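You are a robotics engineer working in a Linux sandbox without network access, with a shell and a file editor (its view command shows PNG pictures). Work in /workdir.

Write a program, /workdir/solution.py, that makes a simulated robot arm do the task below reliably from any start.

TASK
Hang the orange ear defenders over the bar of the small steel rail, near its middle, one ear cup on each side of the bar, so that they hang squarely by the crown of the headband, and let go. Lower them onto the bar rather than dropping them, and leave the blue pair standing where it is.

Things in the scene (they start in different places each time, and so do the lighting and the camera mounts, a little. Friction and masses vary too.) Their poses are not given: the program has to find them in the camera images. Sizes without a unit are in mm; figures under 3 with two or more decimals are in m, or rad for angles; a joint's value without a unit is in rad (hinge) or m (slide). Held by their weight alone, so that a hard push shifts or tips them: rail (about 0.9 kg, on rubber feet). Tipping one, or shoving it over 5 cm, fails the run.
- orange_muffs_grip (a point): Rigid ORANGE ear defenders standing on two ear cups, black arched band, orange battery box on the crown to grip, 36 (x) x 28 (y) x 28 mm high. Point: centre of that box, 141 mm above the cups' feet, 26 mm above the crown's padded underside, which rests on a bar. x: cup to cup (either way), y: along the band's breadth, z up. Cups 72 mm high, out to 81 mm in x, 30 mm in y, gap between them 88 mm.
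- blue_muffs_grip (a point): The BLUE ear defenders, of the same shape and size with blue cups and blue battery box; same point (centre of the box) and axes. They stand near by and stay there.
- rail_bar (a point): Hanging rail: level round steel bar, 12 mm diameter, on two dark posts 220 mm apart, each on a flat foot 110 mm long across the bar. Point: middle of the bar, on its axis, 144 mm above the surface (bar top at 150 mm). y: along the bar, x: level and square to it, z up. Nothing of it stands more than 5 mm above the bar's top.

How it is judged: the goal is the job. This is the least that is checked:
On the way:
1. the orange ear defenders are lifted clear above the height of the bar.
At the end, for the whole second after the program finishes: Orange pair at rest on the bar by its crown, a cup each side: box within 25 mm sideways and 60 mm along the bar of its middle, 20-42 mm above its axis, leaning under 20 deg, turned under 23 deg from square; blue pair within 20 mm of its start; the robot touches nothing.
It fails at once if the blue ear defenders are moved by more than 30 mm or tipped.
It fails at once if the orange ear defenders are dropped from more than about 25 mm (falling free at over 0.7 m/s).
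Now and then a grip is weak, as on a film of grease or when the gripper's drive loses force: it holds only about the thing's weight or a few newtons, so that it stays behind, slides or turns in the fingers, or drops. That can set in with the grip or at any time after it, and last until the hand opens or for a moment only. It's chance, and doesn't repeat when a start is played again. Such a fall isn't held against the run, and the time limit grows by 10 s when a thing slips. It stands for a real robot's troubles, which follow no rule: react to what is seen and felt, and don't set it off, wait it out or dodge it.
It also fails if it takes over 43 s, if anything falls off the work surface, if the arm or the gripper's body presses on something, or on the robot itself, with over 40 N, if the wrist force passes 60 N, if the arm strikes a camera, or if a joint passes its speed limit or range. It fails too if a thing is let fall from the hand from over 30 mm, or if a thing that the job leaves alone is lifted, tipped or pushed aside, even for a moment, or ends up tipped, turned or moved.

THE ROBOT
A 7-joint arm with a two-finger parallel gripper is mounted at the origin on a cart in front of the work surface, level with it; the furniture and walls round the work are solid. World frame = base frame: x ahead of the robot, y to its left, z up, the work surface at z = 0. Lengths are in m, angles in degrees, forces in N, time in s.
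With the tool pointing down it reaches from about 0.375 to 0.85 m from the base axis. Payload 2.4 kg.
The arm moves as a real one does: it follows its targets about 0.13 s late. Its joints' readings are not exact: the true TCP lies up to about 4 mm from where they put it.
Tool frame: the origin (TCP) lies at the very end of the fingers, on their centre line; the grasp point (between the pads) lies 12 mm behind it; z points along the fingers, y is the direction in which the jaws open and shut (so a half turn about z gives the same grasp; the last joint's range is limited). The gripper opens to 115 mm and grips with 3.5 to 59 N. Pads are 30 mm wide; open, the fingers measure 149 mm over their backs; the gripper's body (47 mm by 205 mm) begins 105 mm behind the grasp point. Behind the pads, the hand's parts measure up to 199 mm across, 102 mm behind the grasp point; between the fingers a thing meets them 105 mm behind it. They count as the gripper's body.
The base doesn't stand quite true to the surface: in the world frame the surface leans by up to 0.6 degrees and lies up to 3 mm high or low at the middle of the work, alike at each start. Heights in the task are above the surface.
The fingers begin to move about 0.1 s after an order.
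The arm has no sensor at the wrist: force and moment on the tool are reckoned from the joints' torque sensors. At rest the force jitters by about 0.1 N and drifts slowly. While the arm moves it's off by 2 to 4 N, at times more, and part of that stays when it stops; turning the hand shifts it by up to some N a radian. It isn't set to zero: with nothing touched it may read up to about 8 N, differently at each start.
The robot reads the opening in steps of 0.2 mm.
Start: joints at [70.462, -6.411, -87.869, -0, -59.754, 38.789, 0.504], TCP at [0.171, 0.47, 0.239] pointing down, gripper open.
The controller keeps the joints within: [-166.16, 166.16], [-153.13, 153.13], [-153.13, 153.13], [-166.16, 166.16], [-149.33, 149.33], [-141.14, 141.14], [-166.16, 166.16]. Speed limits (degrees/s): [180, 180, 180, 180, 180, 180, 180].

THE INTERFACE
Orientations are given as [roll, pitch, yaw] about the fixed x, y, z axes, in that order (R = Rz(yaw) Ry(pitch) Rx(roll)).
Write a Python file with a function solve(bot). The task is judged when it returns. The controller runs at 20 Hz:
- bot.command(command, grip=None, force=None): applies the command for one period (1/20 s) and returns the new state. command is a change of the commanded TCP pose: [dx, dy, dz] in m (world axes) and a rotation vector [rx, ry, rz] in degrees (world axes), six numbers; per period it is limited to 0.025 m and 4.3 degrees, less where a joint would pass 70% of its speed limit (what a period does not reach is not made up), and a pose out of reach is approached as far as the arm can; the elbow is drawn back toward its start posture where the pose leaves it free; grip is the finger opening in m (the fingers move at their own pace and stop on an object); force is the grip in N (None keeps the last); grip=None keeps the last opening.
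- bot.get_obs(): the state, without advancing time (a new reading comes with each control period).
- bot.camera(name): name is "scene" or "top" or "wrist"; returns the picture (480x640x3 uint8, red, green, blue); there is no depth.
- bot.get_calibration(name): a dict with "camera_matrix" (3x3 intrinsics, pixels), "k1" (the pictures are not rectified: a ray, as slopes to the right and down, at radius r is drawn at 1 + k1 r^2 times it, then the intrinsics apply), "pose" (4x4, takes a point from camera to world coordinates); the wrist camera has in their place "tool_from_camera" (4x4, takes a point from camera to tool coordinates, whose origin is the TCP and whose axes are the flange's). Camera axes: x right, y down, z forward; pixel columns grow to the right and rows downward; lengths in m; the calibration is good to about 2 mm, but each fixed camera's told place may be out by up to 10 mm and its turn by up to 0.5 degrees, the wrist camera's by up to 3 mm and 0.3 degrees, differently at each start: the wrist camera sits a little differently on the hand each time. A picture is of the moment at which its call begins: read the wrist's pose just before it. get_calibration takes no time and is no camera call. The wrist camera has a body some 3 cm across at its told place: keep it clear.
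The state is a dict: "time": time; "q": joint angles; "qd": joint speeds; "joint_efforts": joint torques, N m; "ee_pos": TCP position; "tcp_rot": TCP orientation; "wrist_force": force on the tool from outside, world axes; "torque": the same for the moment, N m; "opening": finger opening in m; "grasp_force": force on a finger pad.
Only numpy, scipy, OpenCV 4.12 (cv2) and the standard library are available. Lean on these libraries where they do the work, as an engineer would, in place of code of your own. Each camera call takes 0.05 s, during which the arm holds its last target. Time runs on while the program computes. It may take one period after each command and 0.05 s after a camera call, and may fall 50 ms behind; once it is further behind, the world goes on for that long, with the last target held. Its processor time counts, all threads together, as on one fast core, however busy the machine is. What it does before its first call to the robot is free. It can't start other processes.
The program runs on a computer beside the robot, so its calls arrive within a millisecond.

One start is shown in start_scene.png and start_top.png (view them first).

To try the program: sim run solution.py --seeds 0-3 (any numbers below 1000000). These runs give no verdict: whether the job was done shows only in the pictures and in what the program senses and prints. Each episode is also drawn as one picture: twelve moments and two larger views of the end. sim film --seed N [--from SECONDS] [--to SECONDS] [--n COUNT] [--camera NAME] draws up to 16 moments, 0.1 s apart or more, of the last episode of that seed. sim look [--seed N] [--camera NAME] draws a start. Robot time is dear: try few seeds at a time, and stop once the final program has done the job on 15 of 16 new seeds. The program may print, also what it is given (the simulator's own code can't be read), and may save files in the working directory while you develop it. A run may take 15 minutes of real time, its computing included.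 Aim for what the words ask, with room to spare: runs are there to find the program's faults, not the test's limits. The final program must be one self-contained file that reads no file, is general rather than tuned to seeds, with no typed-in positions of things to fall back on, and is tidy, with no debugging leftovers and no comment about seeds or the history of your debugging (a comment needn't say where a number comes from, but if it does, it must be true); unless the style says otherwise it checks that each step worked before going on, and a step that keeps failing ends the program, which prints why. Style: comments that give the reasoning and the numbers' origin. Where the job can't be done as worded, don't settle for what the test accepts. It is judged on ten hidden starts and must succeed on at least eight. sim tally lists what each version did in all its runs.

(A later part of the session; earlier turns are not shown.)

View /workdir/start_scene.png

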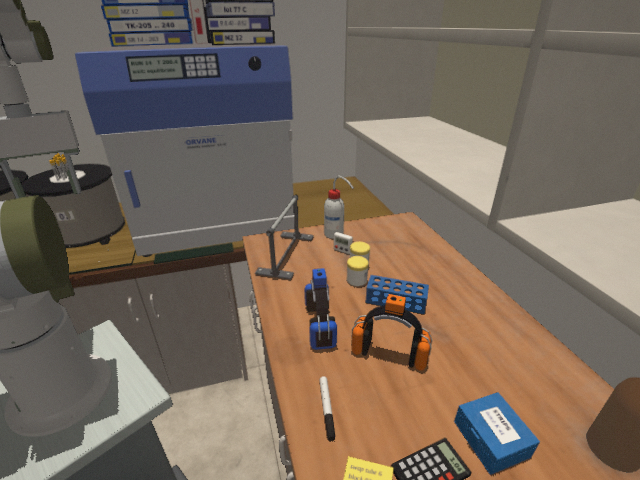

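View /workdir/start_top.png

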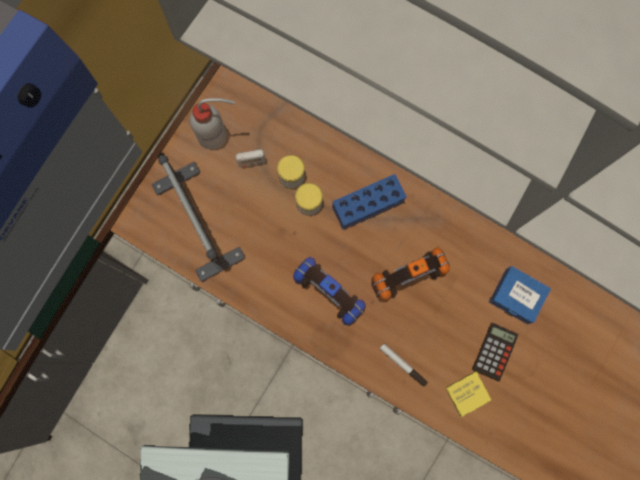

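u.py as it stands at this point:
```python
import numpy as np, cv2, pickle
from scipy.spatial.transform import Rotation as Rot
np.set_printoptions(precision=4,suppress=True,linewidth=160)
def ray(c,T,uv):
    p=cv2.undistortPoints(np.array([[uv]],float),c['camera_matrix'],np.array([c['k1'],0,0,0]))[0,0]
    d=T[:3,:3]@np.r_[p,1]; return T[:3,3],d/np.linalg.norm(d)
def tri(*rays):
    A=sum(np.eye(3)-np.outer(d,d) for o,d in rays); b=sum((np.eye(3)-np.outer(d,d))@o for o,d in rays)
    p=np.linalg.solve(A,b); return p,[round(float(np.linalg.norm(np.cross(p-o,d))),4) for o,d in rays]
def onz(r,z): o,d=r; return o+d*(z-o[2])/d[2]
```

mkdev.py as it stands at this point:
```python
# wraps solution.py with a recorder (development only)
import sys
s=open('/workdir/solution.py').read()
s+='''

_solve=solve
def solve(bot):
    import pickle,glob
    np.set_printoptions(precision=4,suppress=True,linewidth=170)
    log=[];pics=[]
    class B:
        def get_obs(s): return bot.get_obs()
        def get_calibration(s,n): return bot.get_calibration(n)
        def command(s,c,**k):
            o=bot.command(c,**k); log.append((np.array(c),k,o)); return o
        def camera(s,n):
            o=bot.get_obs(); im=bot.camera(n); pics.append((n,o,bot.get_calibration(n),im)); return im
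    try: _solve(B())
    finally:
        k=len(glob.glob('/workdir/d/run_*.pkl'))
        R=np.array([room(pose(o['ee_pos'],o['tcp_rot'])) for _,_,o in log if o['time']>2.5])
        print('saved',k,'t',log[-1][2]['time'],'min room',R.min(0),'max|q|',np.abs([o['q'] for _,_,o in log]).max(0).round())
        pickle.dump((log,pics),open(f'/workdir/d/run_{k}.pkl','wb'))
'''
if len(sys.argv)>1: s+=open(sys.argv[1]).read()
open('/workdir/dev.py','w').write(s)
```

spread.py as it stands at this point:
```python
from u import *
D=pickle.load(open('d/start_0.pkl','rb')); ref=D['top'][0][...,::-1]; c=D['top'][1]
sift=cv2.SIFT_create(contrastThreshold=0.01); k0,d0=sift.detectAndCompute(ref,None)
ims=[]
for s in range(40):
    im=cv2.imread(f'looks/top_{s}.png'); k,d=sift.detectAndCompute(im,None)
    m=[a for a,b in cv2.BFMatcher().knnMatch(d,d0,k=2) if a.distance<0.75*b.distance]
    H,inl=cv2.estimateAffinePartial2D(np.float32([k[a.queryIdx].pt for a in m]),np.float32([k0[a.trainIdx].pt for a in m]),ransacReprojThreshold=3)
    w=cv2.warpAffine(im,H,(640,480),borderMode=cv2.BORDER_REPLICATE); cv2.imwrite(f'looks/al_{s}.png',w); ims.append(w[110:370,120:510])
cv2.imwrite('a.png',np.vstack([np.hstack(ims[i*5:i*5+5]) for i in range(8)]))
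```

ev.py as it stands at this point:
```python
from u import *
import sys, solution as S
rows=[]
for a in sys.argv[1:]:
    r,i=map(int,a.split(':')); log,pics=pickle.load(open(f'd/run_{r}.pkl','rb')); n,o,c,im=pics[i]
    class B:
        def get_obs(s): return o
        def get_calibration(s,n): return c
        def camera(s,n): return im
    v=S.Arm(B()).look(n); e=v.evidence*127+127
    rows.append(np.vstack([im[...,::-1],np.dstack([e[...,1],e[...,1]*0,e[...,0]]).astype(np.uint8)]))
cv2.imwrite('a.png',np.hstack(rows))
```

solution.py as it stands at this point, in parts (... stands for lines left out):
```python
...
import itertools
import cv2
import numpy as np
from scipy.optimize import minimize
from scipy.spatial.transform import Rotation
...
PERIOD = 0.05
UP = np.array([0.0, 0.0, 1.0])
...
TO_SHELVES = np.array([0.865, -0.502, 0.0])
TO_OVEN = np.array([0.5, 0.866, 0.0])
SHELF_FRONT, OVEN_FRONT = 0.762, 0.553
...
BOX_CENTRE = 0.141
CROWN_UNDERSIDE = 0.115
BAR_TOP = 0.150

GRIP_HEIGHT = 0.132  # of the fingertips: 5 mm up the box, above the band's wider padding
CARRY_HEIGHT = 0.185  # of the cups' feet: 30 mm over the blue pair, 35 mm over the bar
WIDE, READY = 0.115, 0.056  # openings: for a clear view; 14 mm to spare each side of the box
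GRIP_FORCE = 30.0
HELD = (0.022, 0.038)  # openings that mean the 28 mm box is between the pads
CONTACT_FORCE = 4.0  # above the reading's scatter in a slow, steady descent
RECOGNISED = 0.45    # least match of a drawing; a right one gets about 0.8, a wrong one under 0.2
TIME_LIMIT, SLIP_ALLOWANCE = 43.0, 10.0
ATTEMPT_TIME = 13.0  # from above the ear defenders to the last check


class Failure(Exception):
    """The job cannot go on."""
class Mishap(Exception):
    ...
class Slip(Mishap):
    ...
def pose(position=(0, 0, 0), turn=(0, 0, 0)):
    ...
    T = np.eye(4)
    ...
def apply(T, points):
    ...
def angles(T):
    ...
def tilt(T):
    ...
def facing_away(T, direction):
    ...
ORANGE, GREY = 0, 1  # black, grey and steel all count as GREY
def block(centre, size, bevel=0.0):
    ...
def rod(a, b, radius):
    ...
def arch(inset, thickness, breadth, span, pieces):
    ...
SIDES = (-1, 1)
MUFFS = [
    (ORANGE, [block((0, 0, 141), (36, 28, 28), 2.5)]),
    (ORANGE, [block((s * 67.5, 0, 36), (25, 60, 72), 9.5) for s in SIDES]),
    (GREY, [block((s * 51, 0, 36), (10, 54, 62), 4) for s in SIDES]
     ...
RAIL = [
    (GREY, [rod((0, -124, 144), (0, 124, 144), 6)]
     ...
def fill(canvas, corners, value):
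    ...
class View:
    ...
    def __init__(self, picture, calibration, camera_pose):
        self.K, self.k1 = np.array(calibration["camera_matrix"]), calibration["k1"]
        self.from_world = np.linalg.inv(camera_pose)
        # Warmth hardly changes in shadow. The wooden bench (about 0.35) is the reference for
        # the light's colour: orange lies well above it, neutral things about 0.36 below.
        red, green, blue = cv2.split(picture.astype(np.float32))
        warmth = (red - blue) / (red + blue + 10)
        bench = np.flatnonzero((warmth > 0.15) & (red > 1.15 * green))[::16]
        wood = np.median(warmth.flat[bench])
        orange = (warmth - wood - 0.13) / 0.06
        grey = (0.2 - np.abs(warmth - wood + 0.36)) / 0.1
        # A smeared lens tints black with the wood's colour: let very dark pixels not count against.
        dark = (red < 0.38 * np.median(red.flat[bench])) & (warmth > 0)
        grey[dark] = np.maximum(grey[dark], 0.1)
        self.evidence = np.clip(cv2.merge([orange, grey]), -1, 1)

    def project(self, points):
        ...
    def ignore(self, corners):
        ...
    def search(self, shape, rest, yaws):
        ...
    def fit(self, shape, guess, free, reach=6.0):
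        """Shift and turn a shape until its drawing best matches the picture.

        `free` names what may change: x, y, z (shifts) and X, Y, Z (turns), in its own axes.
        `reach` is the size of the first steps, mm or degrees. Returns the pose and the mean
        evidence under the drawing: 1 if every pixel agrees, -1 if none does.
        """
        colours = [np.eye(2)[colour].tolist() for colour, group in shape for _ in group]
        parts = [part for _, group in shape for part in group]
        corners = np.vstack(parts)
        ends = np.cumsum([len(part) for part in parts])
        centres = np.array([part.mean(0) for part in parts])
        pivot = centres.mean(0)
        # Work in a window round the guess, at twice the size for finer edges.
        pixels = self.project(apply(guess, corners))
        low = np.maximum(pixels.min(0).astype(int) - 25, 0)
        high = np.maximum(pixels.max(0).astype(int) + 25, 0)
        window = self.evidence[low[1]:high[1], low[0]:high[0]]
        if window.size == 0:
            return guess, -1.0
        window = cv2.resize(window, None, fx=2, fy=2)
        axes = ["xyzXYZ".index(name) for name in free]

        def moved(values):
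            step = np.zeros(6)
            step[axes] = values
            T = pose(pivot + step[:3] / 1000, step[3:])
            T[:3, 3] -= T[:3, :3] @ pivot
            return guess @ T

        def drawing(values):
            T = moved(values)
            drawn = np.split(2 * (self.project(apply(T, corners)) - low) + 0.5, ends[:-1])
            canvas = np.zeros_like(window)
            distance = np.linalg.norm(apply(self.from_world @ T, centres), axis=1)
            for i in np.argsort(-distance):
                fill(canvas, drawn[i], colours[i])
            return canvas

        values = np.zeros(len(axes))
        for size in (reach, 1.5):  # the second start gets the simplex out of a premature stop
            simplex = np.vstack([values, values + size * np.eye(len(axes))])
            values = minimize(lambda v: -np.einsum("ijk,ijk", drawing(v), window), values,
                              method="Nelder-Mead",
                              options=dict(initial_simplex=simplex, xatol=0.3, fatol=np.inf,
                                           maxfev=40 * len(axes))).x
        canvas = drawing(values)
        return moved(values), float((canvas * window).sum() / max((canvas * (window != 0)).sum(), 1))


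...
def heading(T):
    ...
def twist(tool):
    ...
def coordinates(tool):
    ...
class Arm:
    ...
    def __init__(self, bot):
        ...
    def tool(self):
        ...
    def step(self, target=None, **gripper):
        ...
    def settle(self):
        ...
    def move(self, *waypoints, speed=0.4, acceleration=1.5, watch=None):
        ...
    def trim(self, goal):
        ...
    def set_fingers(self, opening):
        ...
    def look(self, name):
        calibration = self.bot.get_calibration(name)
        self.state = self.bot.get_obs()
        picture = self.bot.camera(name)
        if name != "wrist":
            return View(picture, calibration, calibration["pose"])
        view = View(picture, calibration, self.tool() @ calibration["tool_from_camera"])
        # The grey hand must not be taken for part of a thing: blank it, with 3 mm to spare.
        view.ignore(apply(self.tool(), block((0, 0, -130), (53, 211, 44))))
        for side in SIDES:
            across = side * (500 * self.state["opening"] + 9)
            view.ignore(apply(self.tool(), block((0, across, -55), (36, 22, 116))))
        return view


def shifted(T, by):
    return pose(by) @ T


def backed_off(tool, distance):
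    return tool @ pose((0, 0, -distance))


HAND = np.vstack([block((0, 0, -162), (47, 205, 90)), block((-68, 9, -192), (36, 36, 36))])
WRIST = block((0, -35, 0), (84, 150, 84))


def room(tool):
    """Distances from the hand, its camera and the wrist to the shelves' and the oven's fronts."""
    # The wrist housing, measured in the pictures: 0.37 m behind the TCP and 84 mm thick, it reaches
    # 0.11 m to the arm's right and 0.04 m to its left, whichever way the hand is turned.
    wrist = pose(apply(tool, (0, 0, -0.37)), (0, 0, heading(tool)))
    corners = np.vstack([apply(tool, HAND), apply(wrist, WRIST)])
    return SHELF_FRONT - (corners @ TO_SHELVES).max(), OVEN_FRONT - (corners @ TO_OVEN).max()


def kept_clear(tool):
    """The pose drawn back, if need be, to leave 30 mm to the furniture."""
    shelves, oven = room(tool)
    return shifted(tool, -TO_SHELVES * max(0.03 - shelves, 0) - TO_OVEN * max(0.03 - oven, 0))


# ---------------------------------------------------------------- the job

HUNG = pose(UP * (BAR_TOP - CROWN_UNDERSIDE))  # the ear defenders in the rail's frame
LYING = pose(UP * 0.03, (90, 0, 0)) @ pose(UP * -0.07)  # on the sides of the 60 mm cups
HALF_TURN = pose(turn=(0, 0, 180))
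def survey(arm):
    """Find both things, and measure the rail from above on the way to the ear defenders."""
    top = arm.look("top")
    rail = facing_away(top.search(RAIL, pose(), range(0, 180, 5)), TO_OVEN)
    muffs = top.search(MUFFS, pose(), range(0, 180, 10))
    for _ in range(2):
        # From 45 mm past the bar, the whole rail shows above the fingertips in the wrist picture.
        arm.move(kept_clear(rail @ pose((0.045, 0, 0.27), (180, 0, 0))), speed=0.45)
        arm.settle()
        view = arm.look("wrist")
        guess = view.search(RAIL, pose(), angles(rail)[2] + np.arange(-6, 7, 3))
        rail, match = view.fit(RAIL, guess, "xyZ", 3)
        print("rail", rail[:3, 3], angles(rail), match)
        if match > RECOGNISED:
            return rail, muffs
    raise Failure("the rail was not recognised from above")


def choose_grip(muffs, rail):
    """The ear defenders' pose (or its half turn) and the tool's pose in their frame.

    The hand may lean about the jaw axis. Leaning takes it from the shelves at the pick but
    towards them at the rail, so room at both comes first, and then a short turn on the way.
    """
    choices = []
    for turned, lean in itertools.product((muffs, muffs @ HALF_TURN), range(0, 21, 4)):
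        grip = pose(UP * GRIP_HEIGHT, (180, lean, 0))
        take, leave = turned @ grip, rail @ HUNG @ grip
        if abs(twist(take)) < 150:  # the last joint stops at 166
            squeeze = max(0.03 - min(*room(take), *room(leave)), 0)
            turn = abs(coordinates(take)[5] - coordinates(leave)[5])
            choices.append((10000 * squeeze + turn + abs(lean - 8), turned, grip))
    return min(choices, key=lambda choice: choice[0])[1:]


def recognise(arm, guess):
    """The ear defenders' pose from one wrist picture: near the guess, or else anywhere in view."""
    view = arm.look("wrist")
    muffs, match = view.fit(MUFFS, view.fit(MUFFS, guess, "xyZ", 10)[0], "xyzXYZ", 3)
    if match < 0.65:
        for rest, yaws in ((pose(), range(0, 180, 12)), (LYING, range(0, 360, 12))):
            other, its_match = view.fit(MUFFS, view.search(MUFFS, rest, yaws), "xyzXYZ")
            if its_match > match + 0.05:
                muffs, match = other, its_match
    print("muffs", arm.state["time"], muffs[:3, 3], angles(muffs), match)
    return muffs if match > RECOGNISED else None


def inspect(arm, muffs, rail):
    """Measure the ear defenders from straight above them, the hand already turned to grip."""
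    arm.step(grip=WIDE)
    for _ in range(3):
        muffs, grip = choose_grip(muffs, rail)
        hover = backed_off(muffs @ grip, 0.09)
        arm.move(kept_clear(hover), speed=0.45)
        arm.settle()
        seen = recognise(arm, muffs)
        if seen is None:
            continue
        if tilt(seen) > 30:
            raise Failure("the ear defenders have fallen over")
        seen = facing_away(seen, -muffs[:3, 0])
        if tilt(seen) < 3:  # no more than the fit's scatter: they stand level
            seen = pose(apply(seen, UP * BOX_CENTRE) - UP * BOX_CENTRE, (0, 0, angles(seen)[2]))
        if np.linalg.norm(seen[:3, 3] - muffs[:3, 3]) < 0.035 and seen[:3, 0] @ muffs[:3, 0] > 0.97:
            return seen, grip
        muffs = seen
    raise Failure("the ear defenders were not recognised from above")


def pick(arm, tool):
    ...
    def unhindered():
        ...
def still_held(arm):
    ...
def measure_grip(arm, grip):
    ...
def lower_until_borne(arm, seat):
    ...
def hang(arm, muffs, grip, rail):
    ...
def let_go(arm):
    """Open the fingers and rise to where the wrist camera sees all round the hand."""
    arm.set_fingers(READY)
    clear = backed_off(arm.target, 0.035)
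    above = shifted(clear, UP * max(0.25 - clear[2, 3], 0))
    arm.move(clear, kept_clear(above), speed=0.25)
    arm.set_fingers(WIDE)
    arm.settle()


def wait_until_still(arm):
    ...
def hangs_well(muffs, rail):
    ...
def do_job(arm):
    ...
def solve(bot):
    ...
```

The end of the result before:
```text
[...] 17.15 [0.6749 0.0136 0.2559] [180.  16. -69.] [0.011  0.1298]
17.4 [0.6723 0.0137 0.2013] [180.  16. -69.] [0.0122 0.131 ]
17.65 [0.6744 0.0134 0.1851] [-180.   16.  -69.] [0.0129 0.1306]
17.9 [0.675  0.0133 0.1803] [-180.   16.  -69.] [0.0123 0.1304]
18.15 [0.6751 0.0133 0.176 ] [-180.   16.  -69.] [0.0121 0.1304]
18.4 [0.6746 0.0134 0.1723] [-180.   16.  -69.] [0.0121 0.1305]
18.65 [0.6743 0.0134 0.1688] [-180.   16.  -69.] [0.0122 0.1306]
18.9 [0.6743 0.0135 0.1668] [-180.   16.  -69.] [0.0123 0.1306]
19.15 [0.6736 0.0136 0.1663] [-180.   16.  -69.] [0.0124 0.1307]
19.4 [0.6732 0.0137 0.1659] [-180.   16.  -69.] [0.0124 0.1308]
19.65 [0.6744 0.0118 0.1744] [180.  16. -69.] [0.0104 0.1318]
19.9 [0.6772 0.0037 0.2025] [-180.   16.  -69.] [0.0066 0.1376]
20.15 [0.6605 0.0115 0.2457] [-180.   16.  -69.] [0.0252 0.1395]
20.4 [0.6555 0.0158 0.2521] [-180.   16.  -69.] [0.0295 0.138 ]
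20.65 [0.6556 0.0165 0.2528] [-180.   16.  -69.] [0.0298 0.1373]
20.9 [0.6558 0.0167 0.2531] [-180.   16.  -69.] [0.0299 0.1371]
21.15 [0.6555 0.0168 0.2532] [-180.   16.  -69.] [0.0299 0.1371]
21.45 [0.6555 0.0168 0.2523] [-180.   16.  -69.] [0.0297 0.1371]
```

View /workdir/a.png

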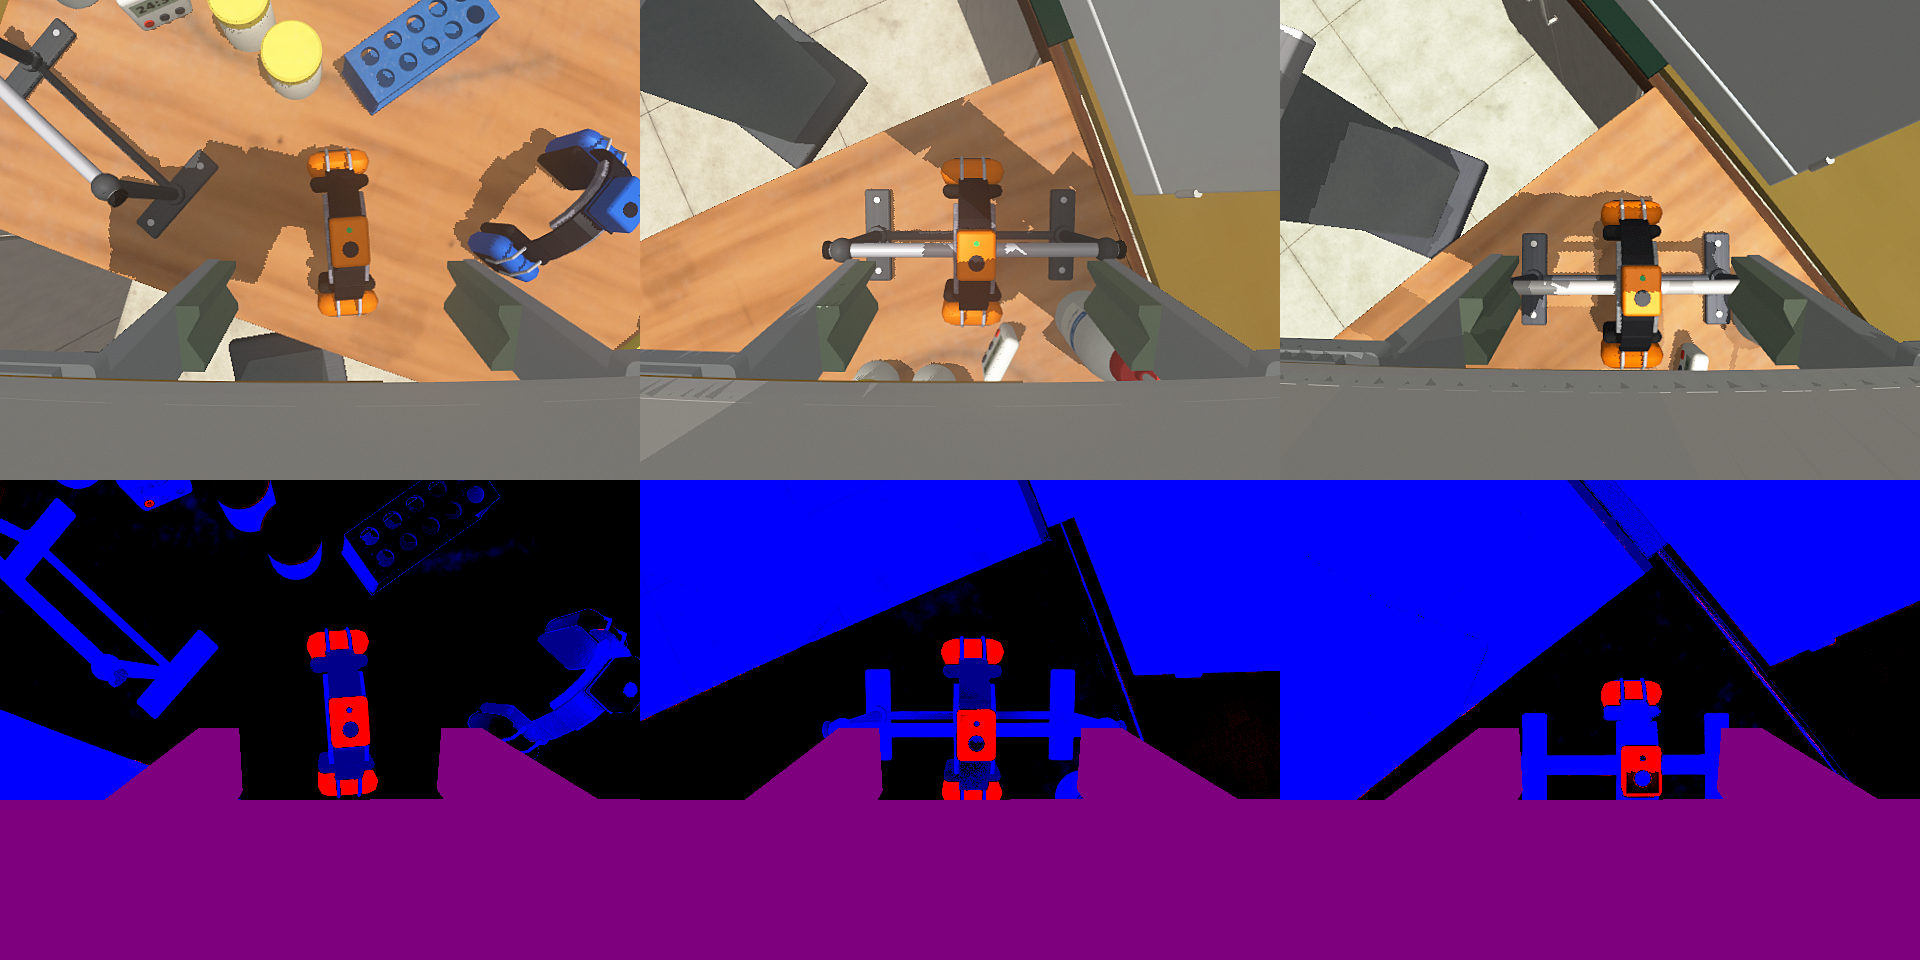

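```bash
cd /workdir; python3 - <<'E'
s=open('solution.py').read()
def rep(a,b):
    global s
    assert a in s,a
    s=s.replace(a,b)
rep('''        warmth = (red - blue)''','''        # Where a highlight clips the red, restore it: wood and orange have at least 1.4 x green.
        red = np.where((red > 250) & (green < 240), np.maximum(red, 1.4 * green), red)
        warmth = (red - blue)''')
rep('''        return moved(values), float((canvas * window).sum() / max((canvas * (window != 0)).sum(), 1))
''','''        votes = np.sign(window[canvas > 0])
        return moved(values), float(votes.sum() / max(np.abs(votes).sum(), 1))
''')
rep('''Returns the pose and the mean
        evidence under the drawing: 1 if every pixel agrees, -1 if none does.''','''Returns the pose and the
        match: 1 if every pixel under the drawing agrees with it, -1 if none does.''')
rep('''        # The grey hand must not be taken for part of a thing: blank it, with 3 mm to spare.
        view.ignore(apply(self.tool(), block((0, 0, -130), (53, 211, 44))))
''','''        # The grey hand must not be taken for part of a thing: blank its body and fingers.
        view.ignore(apply(self.tool(), block((0, 0, -140), (47, 211, 40))))
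''')
a=s.index('HAND = np.vstack'); b=s.index('def kept_clear')
s=s[:a]+'''HAND = np.vstack([block((0, 0, -162), (47, 205, 90)), block((-68, 9, -192), (36, 36, 36))])
# The two wrist housings, measured in the pictures. They keep the arm's heading however the hand
# is turned: (distance behind the TCP, corners along, to the left of and above that heading).
WRIST = [(0.37, block((0, -35, 0), (84, 150, 84))), (0.465, block((-95, -8, 0), (110, 185, 110)))]


def room(tool):
    """Distances from the hand, its camera and the wrist to the shelves' and the oven's fronts."""
    corners = np.vstack([apply(tool, HAND)] + [
        apply(pose(apply(tool, (0, 0, -behind)), (0, 0, heading(tool))), housing)
        for behind, housing in WRIST])
    return SHELF_FRONT - (corners @ TO_SHELVES).max(), OVEN_FRONT - (corners @ TO_OVEN).max()


'''+s[b:]
rep('''    rail = facing_away(top.search(RAIL, pose(), range(0, 180, 5)), TO_OVEN)
    muffs = top.search(MUFFS, pose(), range(0, 180, 10))
''','''    rail = top.search(RAIL, pose(), range(0, 180, 5))
    muffs = top.search(MUFFS, pose(), range(0, 180, 10))
    # Look at the rail with the hand the same way round as it will be when hanging them.
    muffs, _, rail = choose_grip(muffs, (rail, rail @ HALF_TURN))
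''')
a=s.index('def choose_grip'); b=s.index('def recognise')
s=s[:a]+'''def choose_grip(muffs, rails):
    """Which way round to take the ear defenders, the tool's pose in their frame, and which rail pose.

    The hand may lean about the jaw axis, which takes it from the shelves at the pick but towards
    the shelves or the oven at the rail. Room at both comes first, then a short turn on the way.
    """
    choices = []
    for turned, lean, rail in itertools.product((muffs, muffs @ HALF_TURN), range(0, 21, 4), rails):
        grip = pose(UP * GRIP_HEIGHT, (180, lean, 0))
        take, leave = turned @ grip, rail @ HUNG @ grip
        if max(abs(twist(take)), abs(twist(leave))) < 150:  # the last joint stops at 166
            squeeze = max(0.04 - min(*room(take), *room(leave)), 0)
            turn = abs(coordinates(take)[5] - coordinates(leave)[5])
            choices.append((10000 * squeeze + turn + abs(lean - 8), turned, grip, rail))
    return min(choices, key=lambda choice: choice[0])[1:]


'''+s[b:]
rep("muffs, grip = choose_grip(muffs, rail)","muffs, grip, _ = choose_grip(muffs, [rail])")
rep('''    clear = backed_off(arm.target, 0.035)
''','''    clear = shifted(arm.target, UP * 0.035)
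''')
open('solution.py','w').write(s)
E
cat > t6.py <<'E'
from u import *
import solution as S, time, os
D=pickle.load(open('d/start_0.pkl','rb')); c=D['top'][1]
class Dry(S.Arm):
    def __init__(s,T): s.target=T; s.R=[]
    def step(s,T): s.target=T; s.R.append(S.room(T)+(abs(S.twist(T)),))
out=[]
for s in range(40):
    v=S.View(cv2.imread(f'looks/al_{s}.png')[...,::-1],c,c['pose'])
    r=v.search(S.RAIL,S.pose(),range(0,180,5)); m=v.search(S.MUFFS,S.pose(),range(0,180,10))
    r=S.shifted(r,(-.008,-.003,0)); m=S.shifted(m,(-.008,-.002,0))
    m,g,r=S.choose_grip(m,(r,r@S.HALF_TURN))
    a=Dry(S.pose((.171,.47,.239),(180,0,-110))); a.move(S.kept_clear(r@S.pose((.045,0,.27),(180,0,0))),speed=.45); R1=np.array(a.R)[len(a.R)//3:]; n1=len(a.R); a.R=[]
    a.move(S.kept_clear(S.backed_off(m@g,.09)),speed=.45); n2=len(a.R); a.move(m@g); R2=np.array(a.R);a.R=[]
    a.move(S.kept_clear(S.shifted(m@g,S.UP*.185)),r@S.pose(S.UP*.185)@g,speed=.3,acceleration=.8); R3=np.array(a.R)
    print(s,'lean %2.0f yaw %4.0f -> %4.0f'%(S.angles(g)[1],S.coordinates(m@g)[5],S.coordinates(r@g)[5]),[(R[:,:2].min(0)*1000).round().tolist() for R in (R1,R2,R3)],'t',n1/20,n2/20,len(R3)/20,'twist',round(R3[:,2].max()))
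E
python3 t6.py; python3 ev.py 1:2 1:-1 3:-1
cat > t7.py <<'E'
from u import *
import sys, solution as S, glob
for r in range(1,len(glob.glob('d/run_*'))):
  log,pics=pickle.load(open(f'd/run_{r}.pkl','rb'))
  for i in (2,-1):
    n,o,c,im=pics[i]
    class B:
        def get_obs(s): return o
        def get_calibration(s,n): return c
        def camera(s,n): return im
    a=S.Arm(B()); v=a.look(n); res=[]
    for rest,y in ((S.pose(),range(0,180,12)),(S.LYING,range(0,360,12))):
        T,q=v.fit(S.MUFFS,v.search(S.MUFFS,rest,y),'xyzXYZ'); res.append((T[:3,3].round(3).tolist(),S.angles(T).round().tolist(),round(q,2)))
    print(r,i,res)
E
python3 t7.py
```

View /workdir/a.png

```text
0 lean  8 yaw -180 -> -265 [[132.0, -5.0], [67.0, 92.0], [67.0, 103.0]] t 3.55 2.1 3.75 twist 87
1 lean 12 yaw -220 -> -230 [[173.0, -7.0], [44.0, 56.0], [44.0, 57.0]] t 2.75 2.35 4.3 twist 55
2 lean  8 yaw -270 -> -265 [[151.0, -4.0], [41.0, 99.0], [41.0, 110.0]] t 3.55 2.1 3.9 twist 87
3 lean 20 yaw -250 -> -245 [[171.0, 0.0], [36.0, 100.0], [36.0, 81.0]] t 3.1 2.1 4.0 twist 67
4 lean 12 yaw -250 -> -265 [[122.0, -10.0], [30.0, 68.0], [30.0, 55.0]] t 3.55 2.2 4.0 twist 88
5 lean  8 yaw -270 -> -255 [[140.0, -10.0], [140.0, 56.0], [132.0, 67.0]] t 3.35 1.55 3.05 twist 79
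6 lean  8 yaw -230 -> -250 [[148.0, -4.0], [130.0, 80.0], [130.0, 90.0]] t 3.25 1.25 2.55 twist 73
7 lean 20 yaw -170 ->  -80 [[101.0, 12.0], [44.0, 126.0], [43.0, 123.0]] t 2.85 2.15 4.1 twist 95
8 lean  8 yaw -230 -> -235 [[176.0, -5.0], [125.0, 62.0], [125.0, 69.0]] t 2.9 1.4 2.85 twist 60
9 lean  8 yaw -160 -> -235 [[138.0, -1.0], [138.0, 79.0], [128.0, 86.0]] t 2.9 1.75 2.65 twist 57
10 lean  8 yaw -170 -> -260 [[117.0, -4.0], [62.0, 82.0], [62.0, 94.0]] t 3.45 2.1 3.8 twist 81
11 lean  8 yaw -260 -> -265 [[161.0, -4.0], [161.0, 96.0], [147.0, 108.0]] t 3.55 1.25 2.6 twist 88
12 lean 16 yaw -260 -> -260 [[169.0, -8.0], [29.0, 64.0], [29.0, 38.0]] t 3.45 2.1 3.95 twist 85
13 lean 16 yaw -270 -> -255 [[143.0, -13.0], [24.0, 40.0], [24.0, 25.0]] t 3.35 2.1 3.95 twist 81
14 lean  8 yaw -190 -> -235 [[136.0, -2.0], [136.0, 74.0], [127.0, 80.0]] t 2.9 1.3 2.7 twist 57
15 lean  8 yaw -230 -> -265 [[142.0, -12.0], [140.0, 62.0], [130.0, 76.0]] t 3.55 1.55 3.0 twist 90
16 lean  8 yaw -170 -> -255 [[142.0, -4.0], [78.0, 79.0], [78.0, 91.0]] t 3.35 2.2 3.9 twist 78
17 lean  8 yaw -200 -> -250 [[129.0, -4.0], [129.0, 82.0], [122.0, 92.0]] t 3.25 1.45 2.9 twist 71
18 lean  8 yaw -200 -> -265 [[156.0, -8.0], [131.0, 79.0], [131.0, 93.0]] t 3.55 1.5 2.65 twist 89
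19 lean  8 yaw -210 -> -265 [[157.0, -11.0], [157.0, 67.0], [146.0, 80.0]] t 3.55 1.45 2.8 twist 90
20 lean  8 yaw -150 ->  -65 [[104.0, 19.0], [98.0, 137.0], [94.0, 120.0]] t 2.85 2.0 2.9 twist 112
21 lean  8 yaw -260 -> -265 [[134.0, -10.0], [134.0, 71.0], [120.0, 84.0]] t 3.55 1.25 2.65 twist 89
22 lean  8 yaw -170 -> -240 [[160.0, 2.0], [160.0, 92.0], [153.0, 100.0]] t 3.0 1.65 2.55 twist 62
23 lean 16 yaw -250 -> -265 [[137.0, -9.0], [39.0, 73.0], [39.0, 34.0]] t 3.55 2.2 4.05 twist 89
24 lean 16 yaw -260 -> -245 [[166.0, -3.0], [40.0, 83.0], [40.0, 77.0]] t 3.1 2.0 3.8 twist 68
25 lean  8 yaw -180 -> -255 [[156.0, 4.0], [70.0, 114.0], [70.0, 125.0]] t 3.35 2.2 3.95 twist 75
26 lean  8 yaw -250 -> -240 [[151.0, -0.0], [131.0, 83.0], [131.0, 91.0]] t 3.0 1.2 2.6 twist 62
27 lean  8 yaw -250 -> -255 [[137.0, -4.0], [69.0, 81.0], [69.0, 92.0]] t 3.35 2.05 3.8 twist 77
28 lean 12 yaw -160 ->  -85 [[83.0, 9.0], [42.0, 125.0], [42.0, 108.0]] t 2.9 2.0 4.05 twist 90
29 lean  8 yaw -230 -> -255 [[176.0, -2.0], [67.0, 90.0], [67.0, 102.0]] t 3.35 2.25 4.1 twist 78
30 lean  8 yaw  -80 ->  -65 [[99.0, 18.0], [95.0, 139.0], [89.0, 122.0]] t 2.85 1.0 2.45 twist 120
31 lean 20 yaw -250 -> -250 [[123.0, -2.0], [25.0, 87.0], [25.0, 55.0]] t 3.25 2.05 3.9 twist 71
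32 lean  8 yaw -190 -> -255 [[169.0, -3.0], [169.0, 86.0], [160.0, 98.0]] t 3.35 1.5 2.5 twist 78
33 lean  8 yaw -210 -> -255 [[158.0, -6.0], [74.0, 71.0], [74.0, 83.0]] t 3.35 2.25 4.05 twist 79
34 lean  8 yaw -160 -> -240 [[191.0, -3.0], [154.0, 71.0], [154.0, 79.0]] t 3.0 1.85 2.8 twist 65
35 lean  8 yaw -160 -> -230 [[168.0, -0.0], [152.0, 85.0], [152.0, 90.0]] t 2.75 1.65 3.05 twist 53
36 lean  8 yaw -170 -> -250 [[162.0, -2.0], [46.0, 87.0], [46.0, 98.0]] t 3.25 2.3 4.1 twist 73
37 lean 20 yaw -270 -> -240 [[151.0, -4.0], [41.0, 65.0], [41.0, 52.0]] t 3.0 2.25 4.25 twist 64
38 lean  8 yaw -210 -> -240 [[153.0, 1.0], [117.0, 88.0], [117.0, 96.0]] t 3.0 1.35 2.75 twist 62
39 lean  8 yaw -250 -> -255 [[153.0, -6.0], [153.0, 73.0], [145.0, 84.0]] t 3.35 1.3 2.65 twist 79
1 2 [([0.509, -0.209, -0.001], [0.0, 0.0, -6.0], 0.79), ([0.511, -0.177, 0.024], [75.0, 1.0, -5.0], -0.12)]
1 -1 [([0.67, 0.026, 0.035], [0.0, 0.0, 127.0], 0.58), ([0.716, -0.039, 0.036], [91.0, 12.0, 137.0], 0.19)]
2 2 [([0.52, -0.452, 0.0], [0.0, -0.0, 107.0], 0.8), ([0.493, -0.464, 0.03], [78.0, 4.0, 111.0], 0.04)]
2 -1 [([0.623, 0.02, 0.034], [0.0, 0.0, 116.0], 0.84), ([0.583, 0.096, 0.05], [98.0, -9.0, -37.0], 0.21)]
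3 2 [([0.534, -0.443, -0.001], [1.0, -0.0, 109.0], 0.78), ([0.504, -0.456, 0.028], [81.0, 1.0, 112.0], -0.06)]
3 -1 [([0.676, 0.013, 0.035], [0.0, 0.0, 111.0], 0.8), ([0.648, 0.002, 0.076], [85.0, 6.0, 110.0], 0.33)]
```

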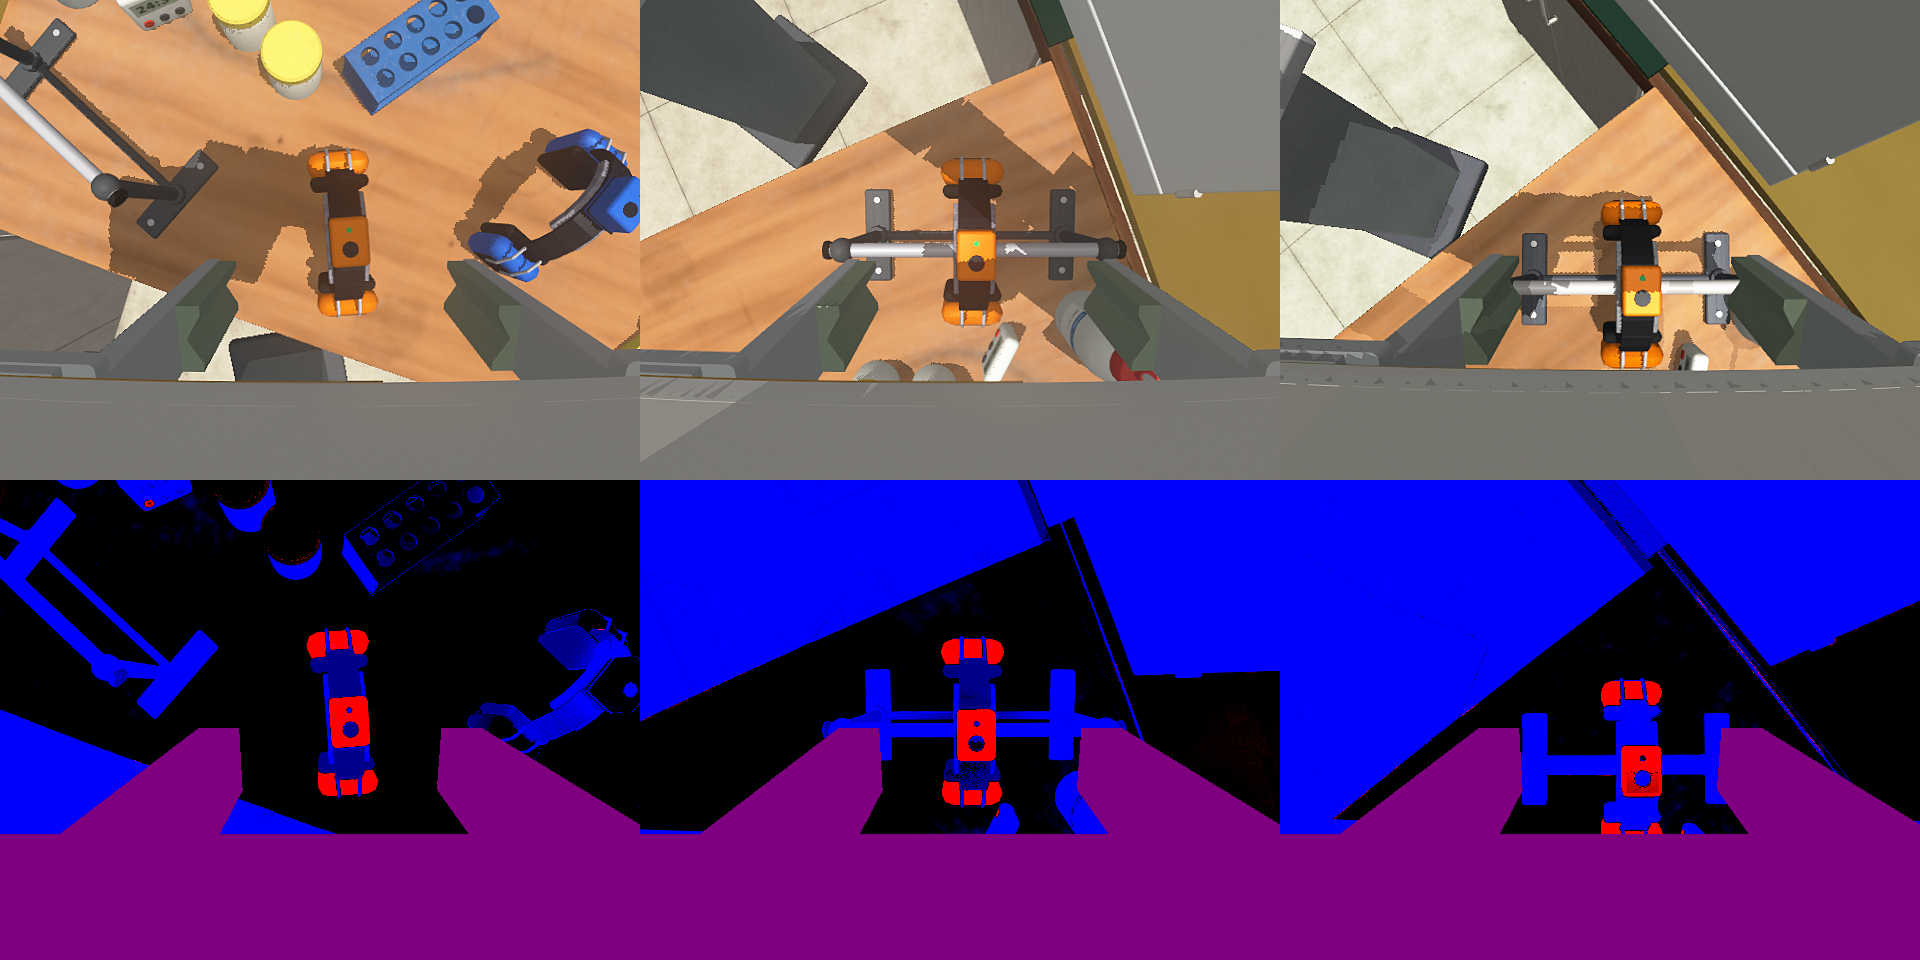

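```bash
cd /workdir; python3 - <<'E'
s=open('solution.py').read()
def rep(a,b):
    global s
    assert a in s,a
    s=s.replace(a,b)
rep('''        dark = (red < 0.38 * np.median(red.flat[bench])) & (warmth > 0)
''','''        dark = (red < 0.55 * np.median(red.flat[bench])) & (warmth > 0) & (warmth < wood - 0.05)
''')
rep("let very dark pixels not count against.","let such pixels not count against.")
rep('''    for _ in range(2):
        # From 45''','''    # The hand starts beside the oven's corner: draw it back first, so that it can turn on the way.
    route = [shifted(arm.target, -TO_OVEN * 0.05)]
    for _ in range(2):
        # From 45''')
rep('''        arm.move(kept_clear(rail @ pose((0.045, 0, 0.27), (180, 0, 0))), speed=0.45)
''','''        arm.move(*route, kept_clear(rail @ pose((0.045, 0, 0.27), (180, 0, 0))), speed=0.45)
''')
rep('''            return rail, muffs
''','''            return rail, muffs
        route = []
''')
rep("RECOGNISED = 0.45    # least match of a drawing; a right one gets about 0.8, a wrong one under 0.2","RECOGNISED = 0.45    # least match of a drawing; a right one gets about 0.8, a wrong one up to 0.35")
open('solution.py','w').write(s)
t=open('t6.py').read().replace("a.move(S.kept_clear(r@S.pose((.045","a.move(S.shifted(a.target,-S.TO_OVEN*.05),S.kept_clear(r@S.pose((.045").replace('len(a.R)//3','10')
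open('t6.py','w').write(t)
E
python3 t6.py | head -16;python3 t7.py; python3 mkdev.py; sim run dev.py --seeds 12-19 | grep -v still
```

```text
0 lean  8 yaw -180 -> -265 [[132.0, 24.0], [67.0, 92.0], [67.0, 103.0]] t 3.9 2.1 3.75 twist 87
1 lean 12 yaw -220 -> -230 [[173.0, 24.0], [44.0, 56.0], [44.0, 57.0]] t 3.1 2.35 4.3 twist 55
2 lean  8 yaw -270 -> -265 [[151.0, 24.0], [41.0, 99.0], [41.0, 110.0]] t 3.9 2.1 3.9 twist 87
3 lean 20 yaw -250 -> -245 [[171.0, 24.0], [36.0, 100.0], [36.0, 81.0]] t 3.45 2.1 4.0 twist 67
4 lean 12 yaw -250 -> -265 [[122.0, 24.0], [30.0, 68.0], [30.0, 55.0]] t 3.9 2.2 4.0 twist 88
5 lean  8 yaw -270 -> -255 [[140.0, 24.0], [140.0, 56.0], [132.0, 67.0]] t 3.7 1.55 3.05 twist 79
6 lean  8 yaw -230 -> -250 [[148.0, 24.0], [130.0, 80.0], [130.0, 90.0]] t 3.6 1.25 2.55 twist 73
7 lean 20 yaw -170 ->  -80 [[101.0, 25.0], [44.0, 126.0], [43.0, 123.0]] t 3.15 2.15 4.1 twist 95
8 lean  8 yaw -230 -> -235 [[176.0, 24.0], [125.0, 62.0], [125.0, 69.0]] t 3.25 1.4 2.85 twist 60
9 lean  8 yaw -160 -> -235 [[138.0, 24.0], [138.0, 79.0], [128.0, 86.0]] t 3.25 1.75 2.65 twist 57
10 lean  8 yaw -170 -> -260 [[117.0, 24.0], [62.0, 82.0], [62.0, 94.0]] t 3.8 2.1 3.8 twist 81
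11 lean  8 yaw -260 -> -265 [[161.0, 24.0], [161.0, 96.0], [147.0, 108.0]] t 3.9 1.25 2.6 twist 88
12 lean 16 yaw -260 -> -260 [[169.0, 24.0], [29.0, 64.0], [29.0, 38.0]] t 3.8 2.1 3.95 twist 85
13 lean 16 yaw -270 -> -255 [[143.0, 16.0], [24.0, 40.0], [24.0, 25.0]] t 3.7 2.1 3.95 twist 81
14 lean  8 yaw -190 -> -235 [[136.0, 24.0], [136.0, 74.0], [127.0, 80.0]] t 3.25 1.3 2.7 twist 57
15 lean  8 yaw -230 -> -265 [[142.0, 21.0], [140.0, 62.0], [130.0, 76.0]] t 3.9 1.55 3.0 twist 90
1 2 [([0.509, -0.21, -0.001], [0.0, 0.0, -6.0], 0.49), ([0.511, -0.177, 0.018], [75.0, 2.0, -4.0], -0.31)]
1 -1 [([0.67, 0.026, 0.035], [1.0, 0.0, 127.0], 0.56), ([0.716, -0.039, 0.038], [91.0, 13.0, 138.0], 0.21)]
2 2 [([0.52, -0.452, -0.001], [0.0, -1.0, 107.0], 0.8), ([0.492, -0.464, 0.031], [78.0, 4.0, 111.0], 0.04)]
2 -1 [([0.623, 0.02, 0.036], [0.0, 0.0, 116.0], 0.83), ([0.584, 0.103, 0.047], [89.0, -11.0, -31.0], 0.22)]
3 2 [([0.534, -0.443, -0.0], [1.0, -0.0, 109.0], 0.77), ([0.504, -0.455, 0.029], [80.0, 1.0, 110.0], -0.06)]
3 -1 [([0.676, 0.014, 0.035], [0.0, 0.0, 111.0], 0.8), ([0.648, 0.0, 0.08], [83.0, 13.0, 110.0], 0.33)]
seed 12: ran (19.63 s, 0.83 s of it while the program computed)
  peaks (forces smoothed over 0.04 s; joint_speed as a share of its limit): {'wrist_N': 4.99, 'joint_speed': 0.27}
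  printed:
    rail [0.6349 0.0605 0.    ] [ 0.      0.     99.6582] 0.9473684430122375
    muffs 7.0583 [ 0.5325 -0.4042  0.0005] [ -0.0582  -0.3161 101.8586] 0.7895718812942505
    gripped 9.1667 [ 0.0005 -0.0008  0.0002] 0.027864
    in hand 13.4667 [-0.0011  0.      0.1299] [179.9881  16.8757   0.0105] 0.808657705783844
    contact [-2.5 -2.7 -3.3 -3.5 -2.9 -2.8  1.2  1.9] 0.0033497021965547547 True
    muffs 18.1667 [0.635  0.0611 0.0356] [ 0.1206 -0.0608 99.5661] 0.8064475655555725
    hangs [ 0.0005 -0.0005  0.0001] 0.1350781694983838 0.11040219241810512
    The orange ear defenders hang on the bar.
    saved 4 t 18.1167 min room [0.0275 0.0221] max|q| [71. 17. 95. 17. 64. 54. 98.]
seed 13: ran (25.46 s, 0.96 s of it while the program computed)
  peaks (forces smoothed over 0.04 s; joint_speed as a share of its limit): {'wrist_N': 5.42, 'joint_speed': 0.27}
  printed:
    rail [0.6683 0.055  0.    ] [  0.       0.     103.1421] 0.9510537385940552
    muffs 6.9167 [ 0.5301 -0.3965  0.0007] [ 0.4588  0.0121 88.2709] 0.7525926828384399
    gripped 9.0167 [ 0.0007 -0.0012  0.0001] 0.027864
    At 9.5 s the ear defenders slipped out of the fingers.
    muffs 12.3167 [ 0.5227 -0.394   0.0001] [ 0.2869  0.1024 88.1231] 0.7668191194534302
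    hangs [-0.404   0.2431 -0.0356] 0.3045947072101837 15.019264460163305
    muffs 13.1417 [ 0.5226 -0.3939  0.0004] [ 0.336  -0.     88.1667] 0.7587001323699951
    gripped 15.125 [ 0.0002 -0.0001 -0.0006] 0.027864
    in hand 19.375 [-0.0008 -0.0021  0.1315] [179.985   16.169    0.0102] 0.7552936673164368
    contact [-0.3  0.5  0.7 -0.2  0.2  0.7  2.1  4.3] 0.0035701308427581457 True
    muffs 23.975 [0.668  0.0549 0.0357] [  0.3709   0.3318 103.0512] 0.7349846363067627
    hangs [ 0.0008 -0.0006  0.0001] 0.4976347641876932 0.3440414747582204
    The orange ear defenders hang on the bar.
    saved 8 t 23.925 min room [0.017  0.0154] max|q| [71. 22. 95. 17. 64. 56. 93.]
seed 14: ran (19.03 s, 2.08 s of it while the program computed)
  peaks (forces smoothed over 0.04 s; joint_speed as a share of its limit): {'wrist_N': 7.76, 'joint_speed': 0.54}
  printed:
    rail [0.6684 0.0291 0.    ] [  0.       0.     127.2084] 0.9439643025398254
    muffs 5.5917 [ 0.5085 -0.2093 -0.001 ] [ -0.2781  -0.2409 174.39  ] 0.44053706526756287
    muffs 6.7167 [ 0.5088 -0.2093 -0.0011] [ -0.2687  -0.0573 174.337 ] 0.5596381425857544
    gripped 9.4667 [ 0.0001  0.0001 -0.0001] 0.027864
    in hand 12.5667 [-0.0002 -0.0005  0.1292] [179.9807   8.2457  -0.0215] 0.8003716468811035
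    contact [-3.2 -3.1 -3.5 -3.7 -3.9  0.1  0.4  3.7] 0.0028599714354061445 True
    muffs 17.5667 [0.6678 0.031  0.0355] [  0.1197  -1.393  127.0485] 0.7554633617401123
    hangs [-0.0016 -0.001   0.0016] 1.398098894544026 1.4021137608250218
    The orange ear defenders hang on the bar.
    saved 6 t 17.5167 min room [0.1307 0.0426] max|q| [71. 17. 99.  7. 65. 52. 61.]
seed 15: ran (18.36 s, 0.71 s of it while the program computed)
  peaks (forces smoothed over 0.04 s; joint_speed as a share of its limit): {'wrist_N': 5.94, 'joint_speed': 0.43}
  printed:
    rail [0.6639 0.0546 0.    ] [ 0.      0.     94.2959] 0.9274007081985474
    muffs 6.5917 [ 0.5061 -0.2359  0.0002] [ -0.1048  -0.3957 129.6232] 0.7381259799003601
    gripped 8.6167 [-0.0001  0.0006 -0.0011] 0.027864
    in hand 12.1667 [0.0014 0.0022 0.1283] [179.9954   8.2907   0.0113] 0.7995749711990356
    contact [-0.7 -0.3 -1.  -0.3 -1.1 -0.2  2.7  4.4] 0.0029224422661793814 True
    muffs 16.9167 [0.6644 0.0555 0.0363] [-0.0329 -0.3086 94.2369] 0.7916424870491028
    hangs [ 0.0001 -0.0005  0.0011] 0.31032567769501623 0.3141662927225625
    The orange ear defenders hang on the bar.
    saved 5 t 16.8667 min room [0.1264 0.0177] max|q| [71. 21. 98.  8. 64. 58. 97.]
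seed 16: ran (20.11 s, 1.31 s of it while the program computed)
  peaks (forces smoothed over 0.04 s; joint_speed as a share of its limit): {'wrist_N': 5.66, 'joint_speed': 0.68}
  printed:
    rail [0.6526 0.035  0.    ] [  0.       0.     106.4973] 0.9299810528755188
    muffs 7.0083 [ 0.4693 -0.4086 -0.0008] [  -0.1363   -0.1635 -169.2316] 0.6287289261817932
    gripped 9.6333 [ 0.0009 -0.0002 -0.0005] 0.027864
    in hand 13.9333 [-0.0009  0.0002  0.1293] [179.9892   8.2109  -0.0044] 0.7888341546058655
    contact [-0.3  0.2 -0.1  1.   1.5  1.1  0.3  4.3] 0.002543144184387447 True
    muffs 18.6333 [0.6525 0.0348 0.0358] [  0.1079   0.0596 106.3711] 0.6975843906402588
    hangs [ 0.     -0.0001  0.0016] 0.1232815184990157 0.1395880942877514
    The orange ear defenders hang on the bar.
    saved 10 t 18.5833 min room [0.0761 0.0412] max|q| [71. 18. 96.  8. 65. 54. 83.]
seed 17: ran (17.81 s, 0.71 s of it while the program computed)
  peaks (forces smoothed over 0.04 s; joint_speed as a share of its limit): {'wrist_N': 5.95, 'joint_speed': 0.58}
  printed:
    rail [ 0.6699  0.0159 -0.    ] [  0.       0.     107.1469] 0.940850019454956
    muffs 6.2083 [ 0.4765 -0.2219  0.001 ] [  0.068   -0.4275 161.5122] 0.7909271717071533
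    gripped 8.2417 [-0.0005  0.0001 -0.0011] 0.027864
    in hand 11.5917 [0.0001 0.0005 0.1286] [-179.9402    7.8597    0.001 ] 0.7928265333175659
    contact [-3.3 -3.3 -3.5 -4.1 -3.7 -3.5 -2.3  1. ] 0.002545146555898936 True
    muffs 16.3417 [0.6682 0.0161 0.0375] [  0.3483  -0.3416 107.1834] 0.7784978151321411
    hangs [-0.0002  0.0007  0.0015] 0.48782716942539395 0.34353563148311694
    The orange ear defenders hang on the bar.
    saved 7 t 16.2917 min room [0.1148 0.0406] max|q| [ 71.  19. 103.   8.  65.  56.  80.]
seed 18: ran (18.24 s, 0.79 s of it while the program computed)
  peaks (forces smoothed over 0.04 s; joint_speed as a share of its limit): {'wrist_N': 5.92, 'joint_speed': 0.64}
  printed:
    rail [0.6423 0.0503 0.    ] [ 0.      0.     95.7713] 0.9672515392303467
    muffs 6.6083 [ 0.5339 -0.2078  0.0009] [ -0.1203  -0.154  157.304 ] 0.8032898306846619
    gripped 8.625 [-0.0001  0.0006 -0.0005] 0.027864
    in hand 11.975 [ 0.0008 -0.0009  0.1293] [179.9392   8.4156   0.0081] 0.7941957116127014
    contact [-1.7 -1.9 -2.  -1.6 -1.6 -2.7  1.9  2.9] 0.002727946467219855 True
    muffs 16.775 [0.6422 0.0507 0.0367] [ 0.1519 -0.1407 95.8139] 0.7959619760513306
    hangs [ 0.     -0.0003  0.0008] 0.2070685448055883 0.14703910049953134
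    The orange ear defenders hang on the bar.
    saved 9 t 16.725 min room [0.1333 0.0237] max|q| [71. 18. 96.  9. 64. 56. 95.]
seed 19: ran (18.64 s, 0.69 s of it while the program computed)
  peaks (forces smoothed over 0.04 s; joint_speed as a share of its limit): {'wrist_N': 5.44, 'joint_speed': 0.59}
  printed:
    rail [0.6456 0.06   0.    ] [ 0.      0.     94.8383] 0.9590148329734802
    muffs 6.55 [ 0.4845 -0.1947 -0.0006] [ -0.289    0.0933 152.7847] 0.8034973740577698
    gripped 8.5833 [-0.0002  0.0004 -0.0009] 0.027864
    in hand 11.9333 [0.0004 0.001  0.1303] [-179.9671    7.7858    0.0117] 0.8128049969673157
    contact [1.3 2.4 2.2 2.4 3.3 3.3 5.9 6.8] 0.0011967245567402751 True
    muffs 17.1833 [0.645  0.0605 0.0337] [ 0.2353 -0.2308 94.8116] 0.796812117099762
    hangs [-0.     -0.0001 -0.0007] 0.32959244383183584 0.23228574550507405
    The orange ear defenders hang on the bar.
    saved 11 t 17.1333 min room [0.1453 0.0153] max|q| [ 71.  19. 104.   8.  64.  56.  97.]
seed 12 drawn, picture: /workdir/pics/film_14_12.png
seed 13 drawn, picture: /workdir/pics/film_14_13.png
seed 14 drawn, picture: /workdir/pics/film_14_14.png
seed 15 drawn, picture: /workdir/pics/film_14_15.png
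seed 16 drawn, picture: /workdir/pics/film_14_16.png
seed 17 drawn, picture: /workdir/pics/film_14_17.png
seed 18 drawn, picture: /workdir/pics/film_14_18.png
seed 19 drawn, picture: /workdir/pics/film_14_19.png
8 run
```

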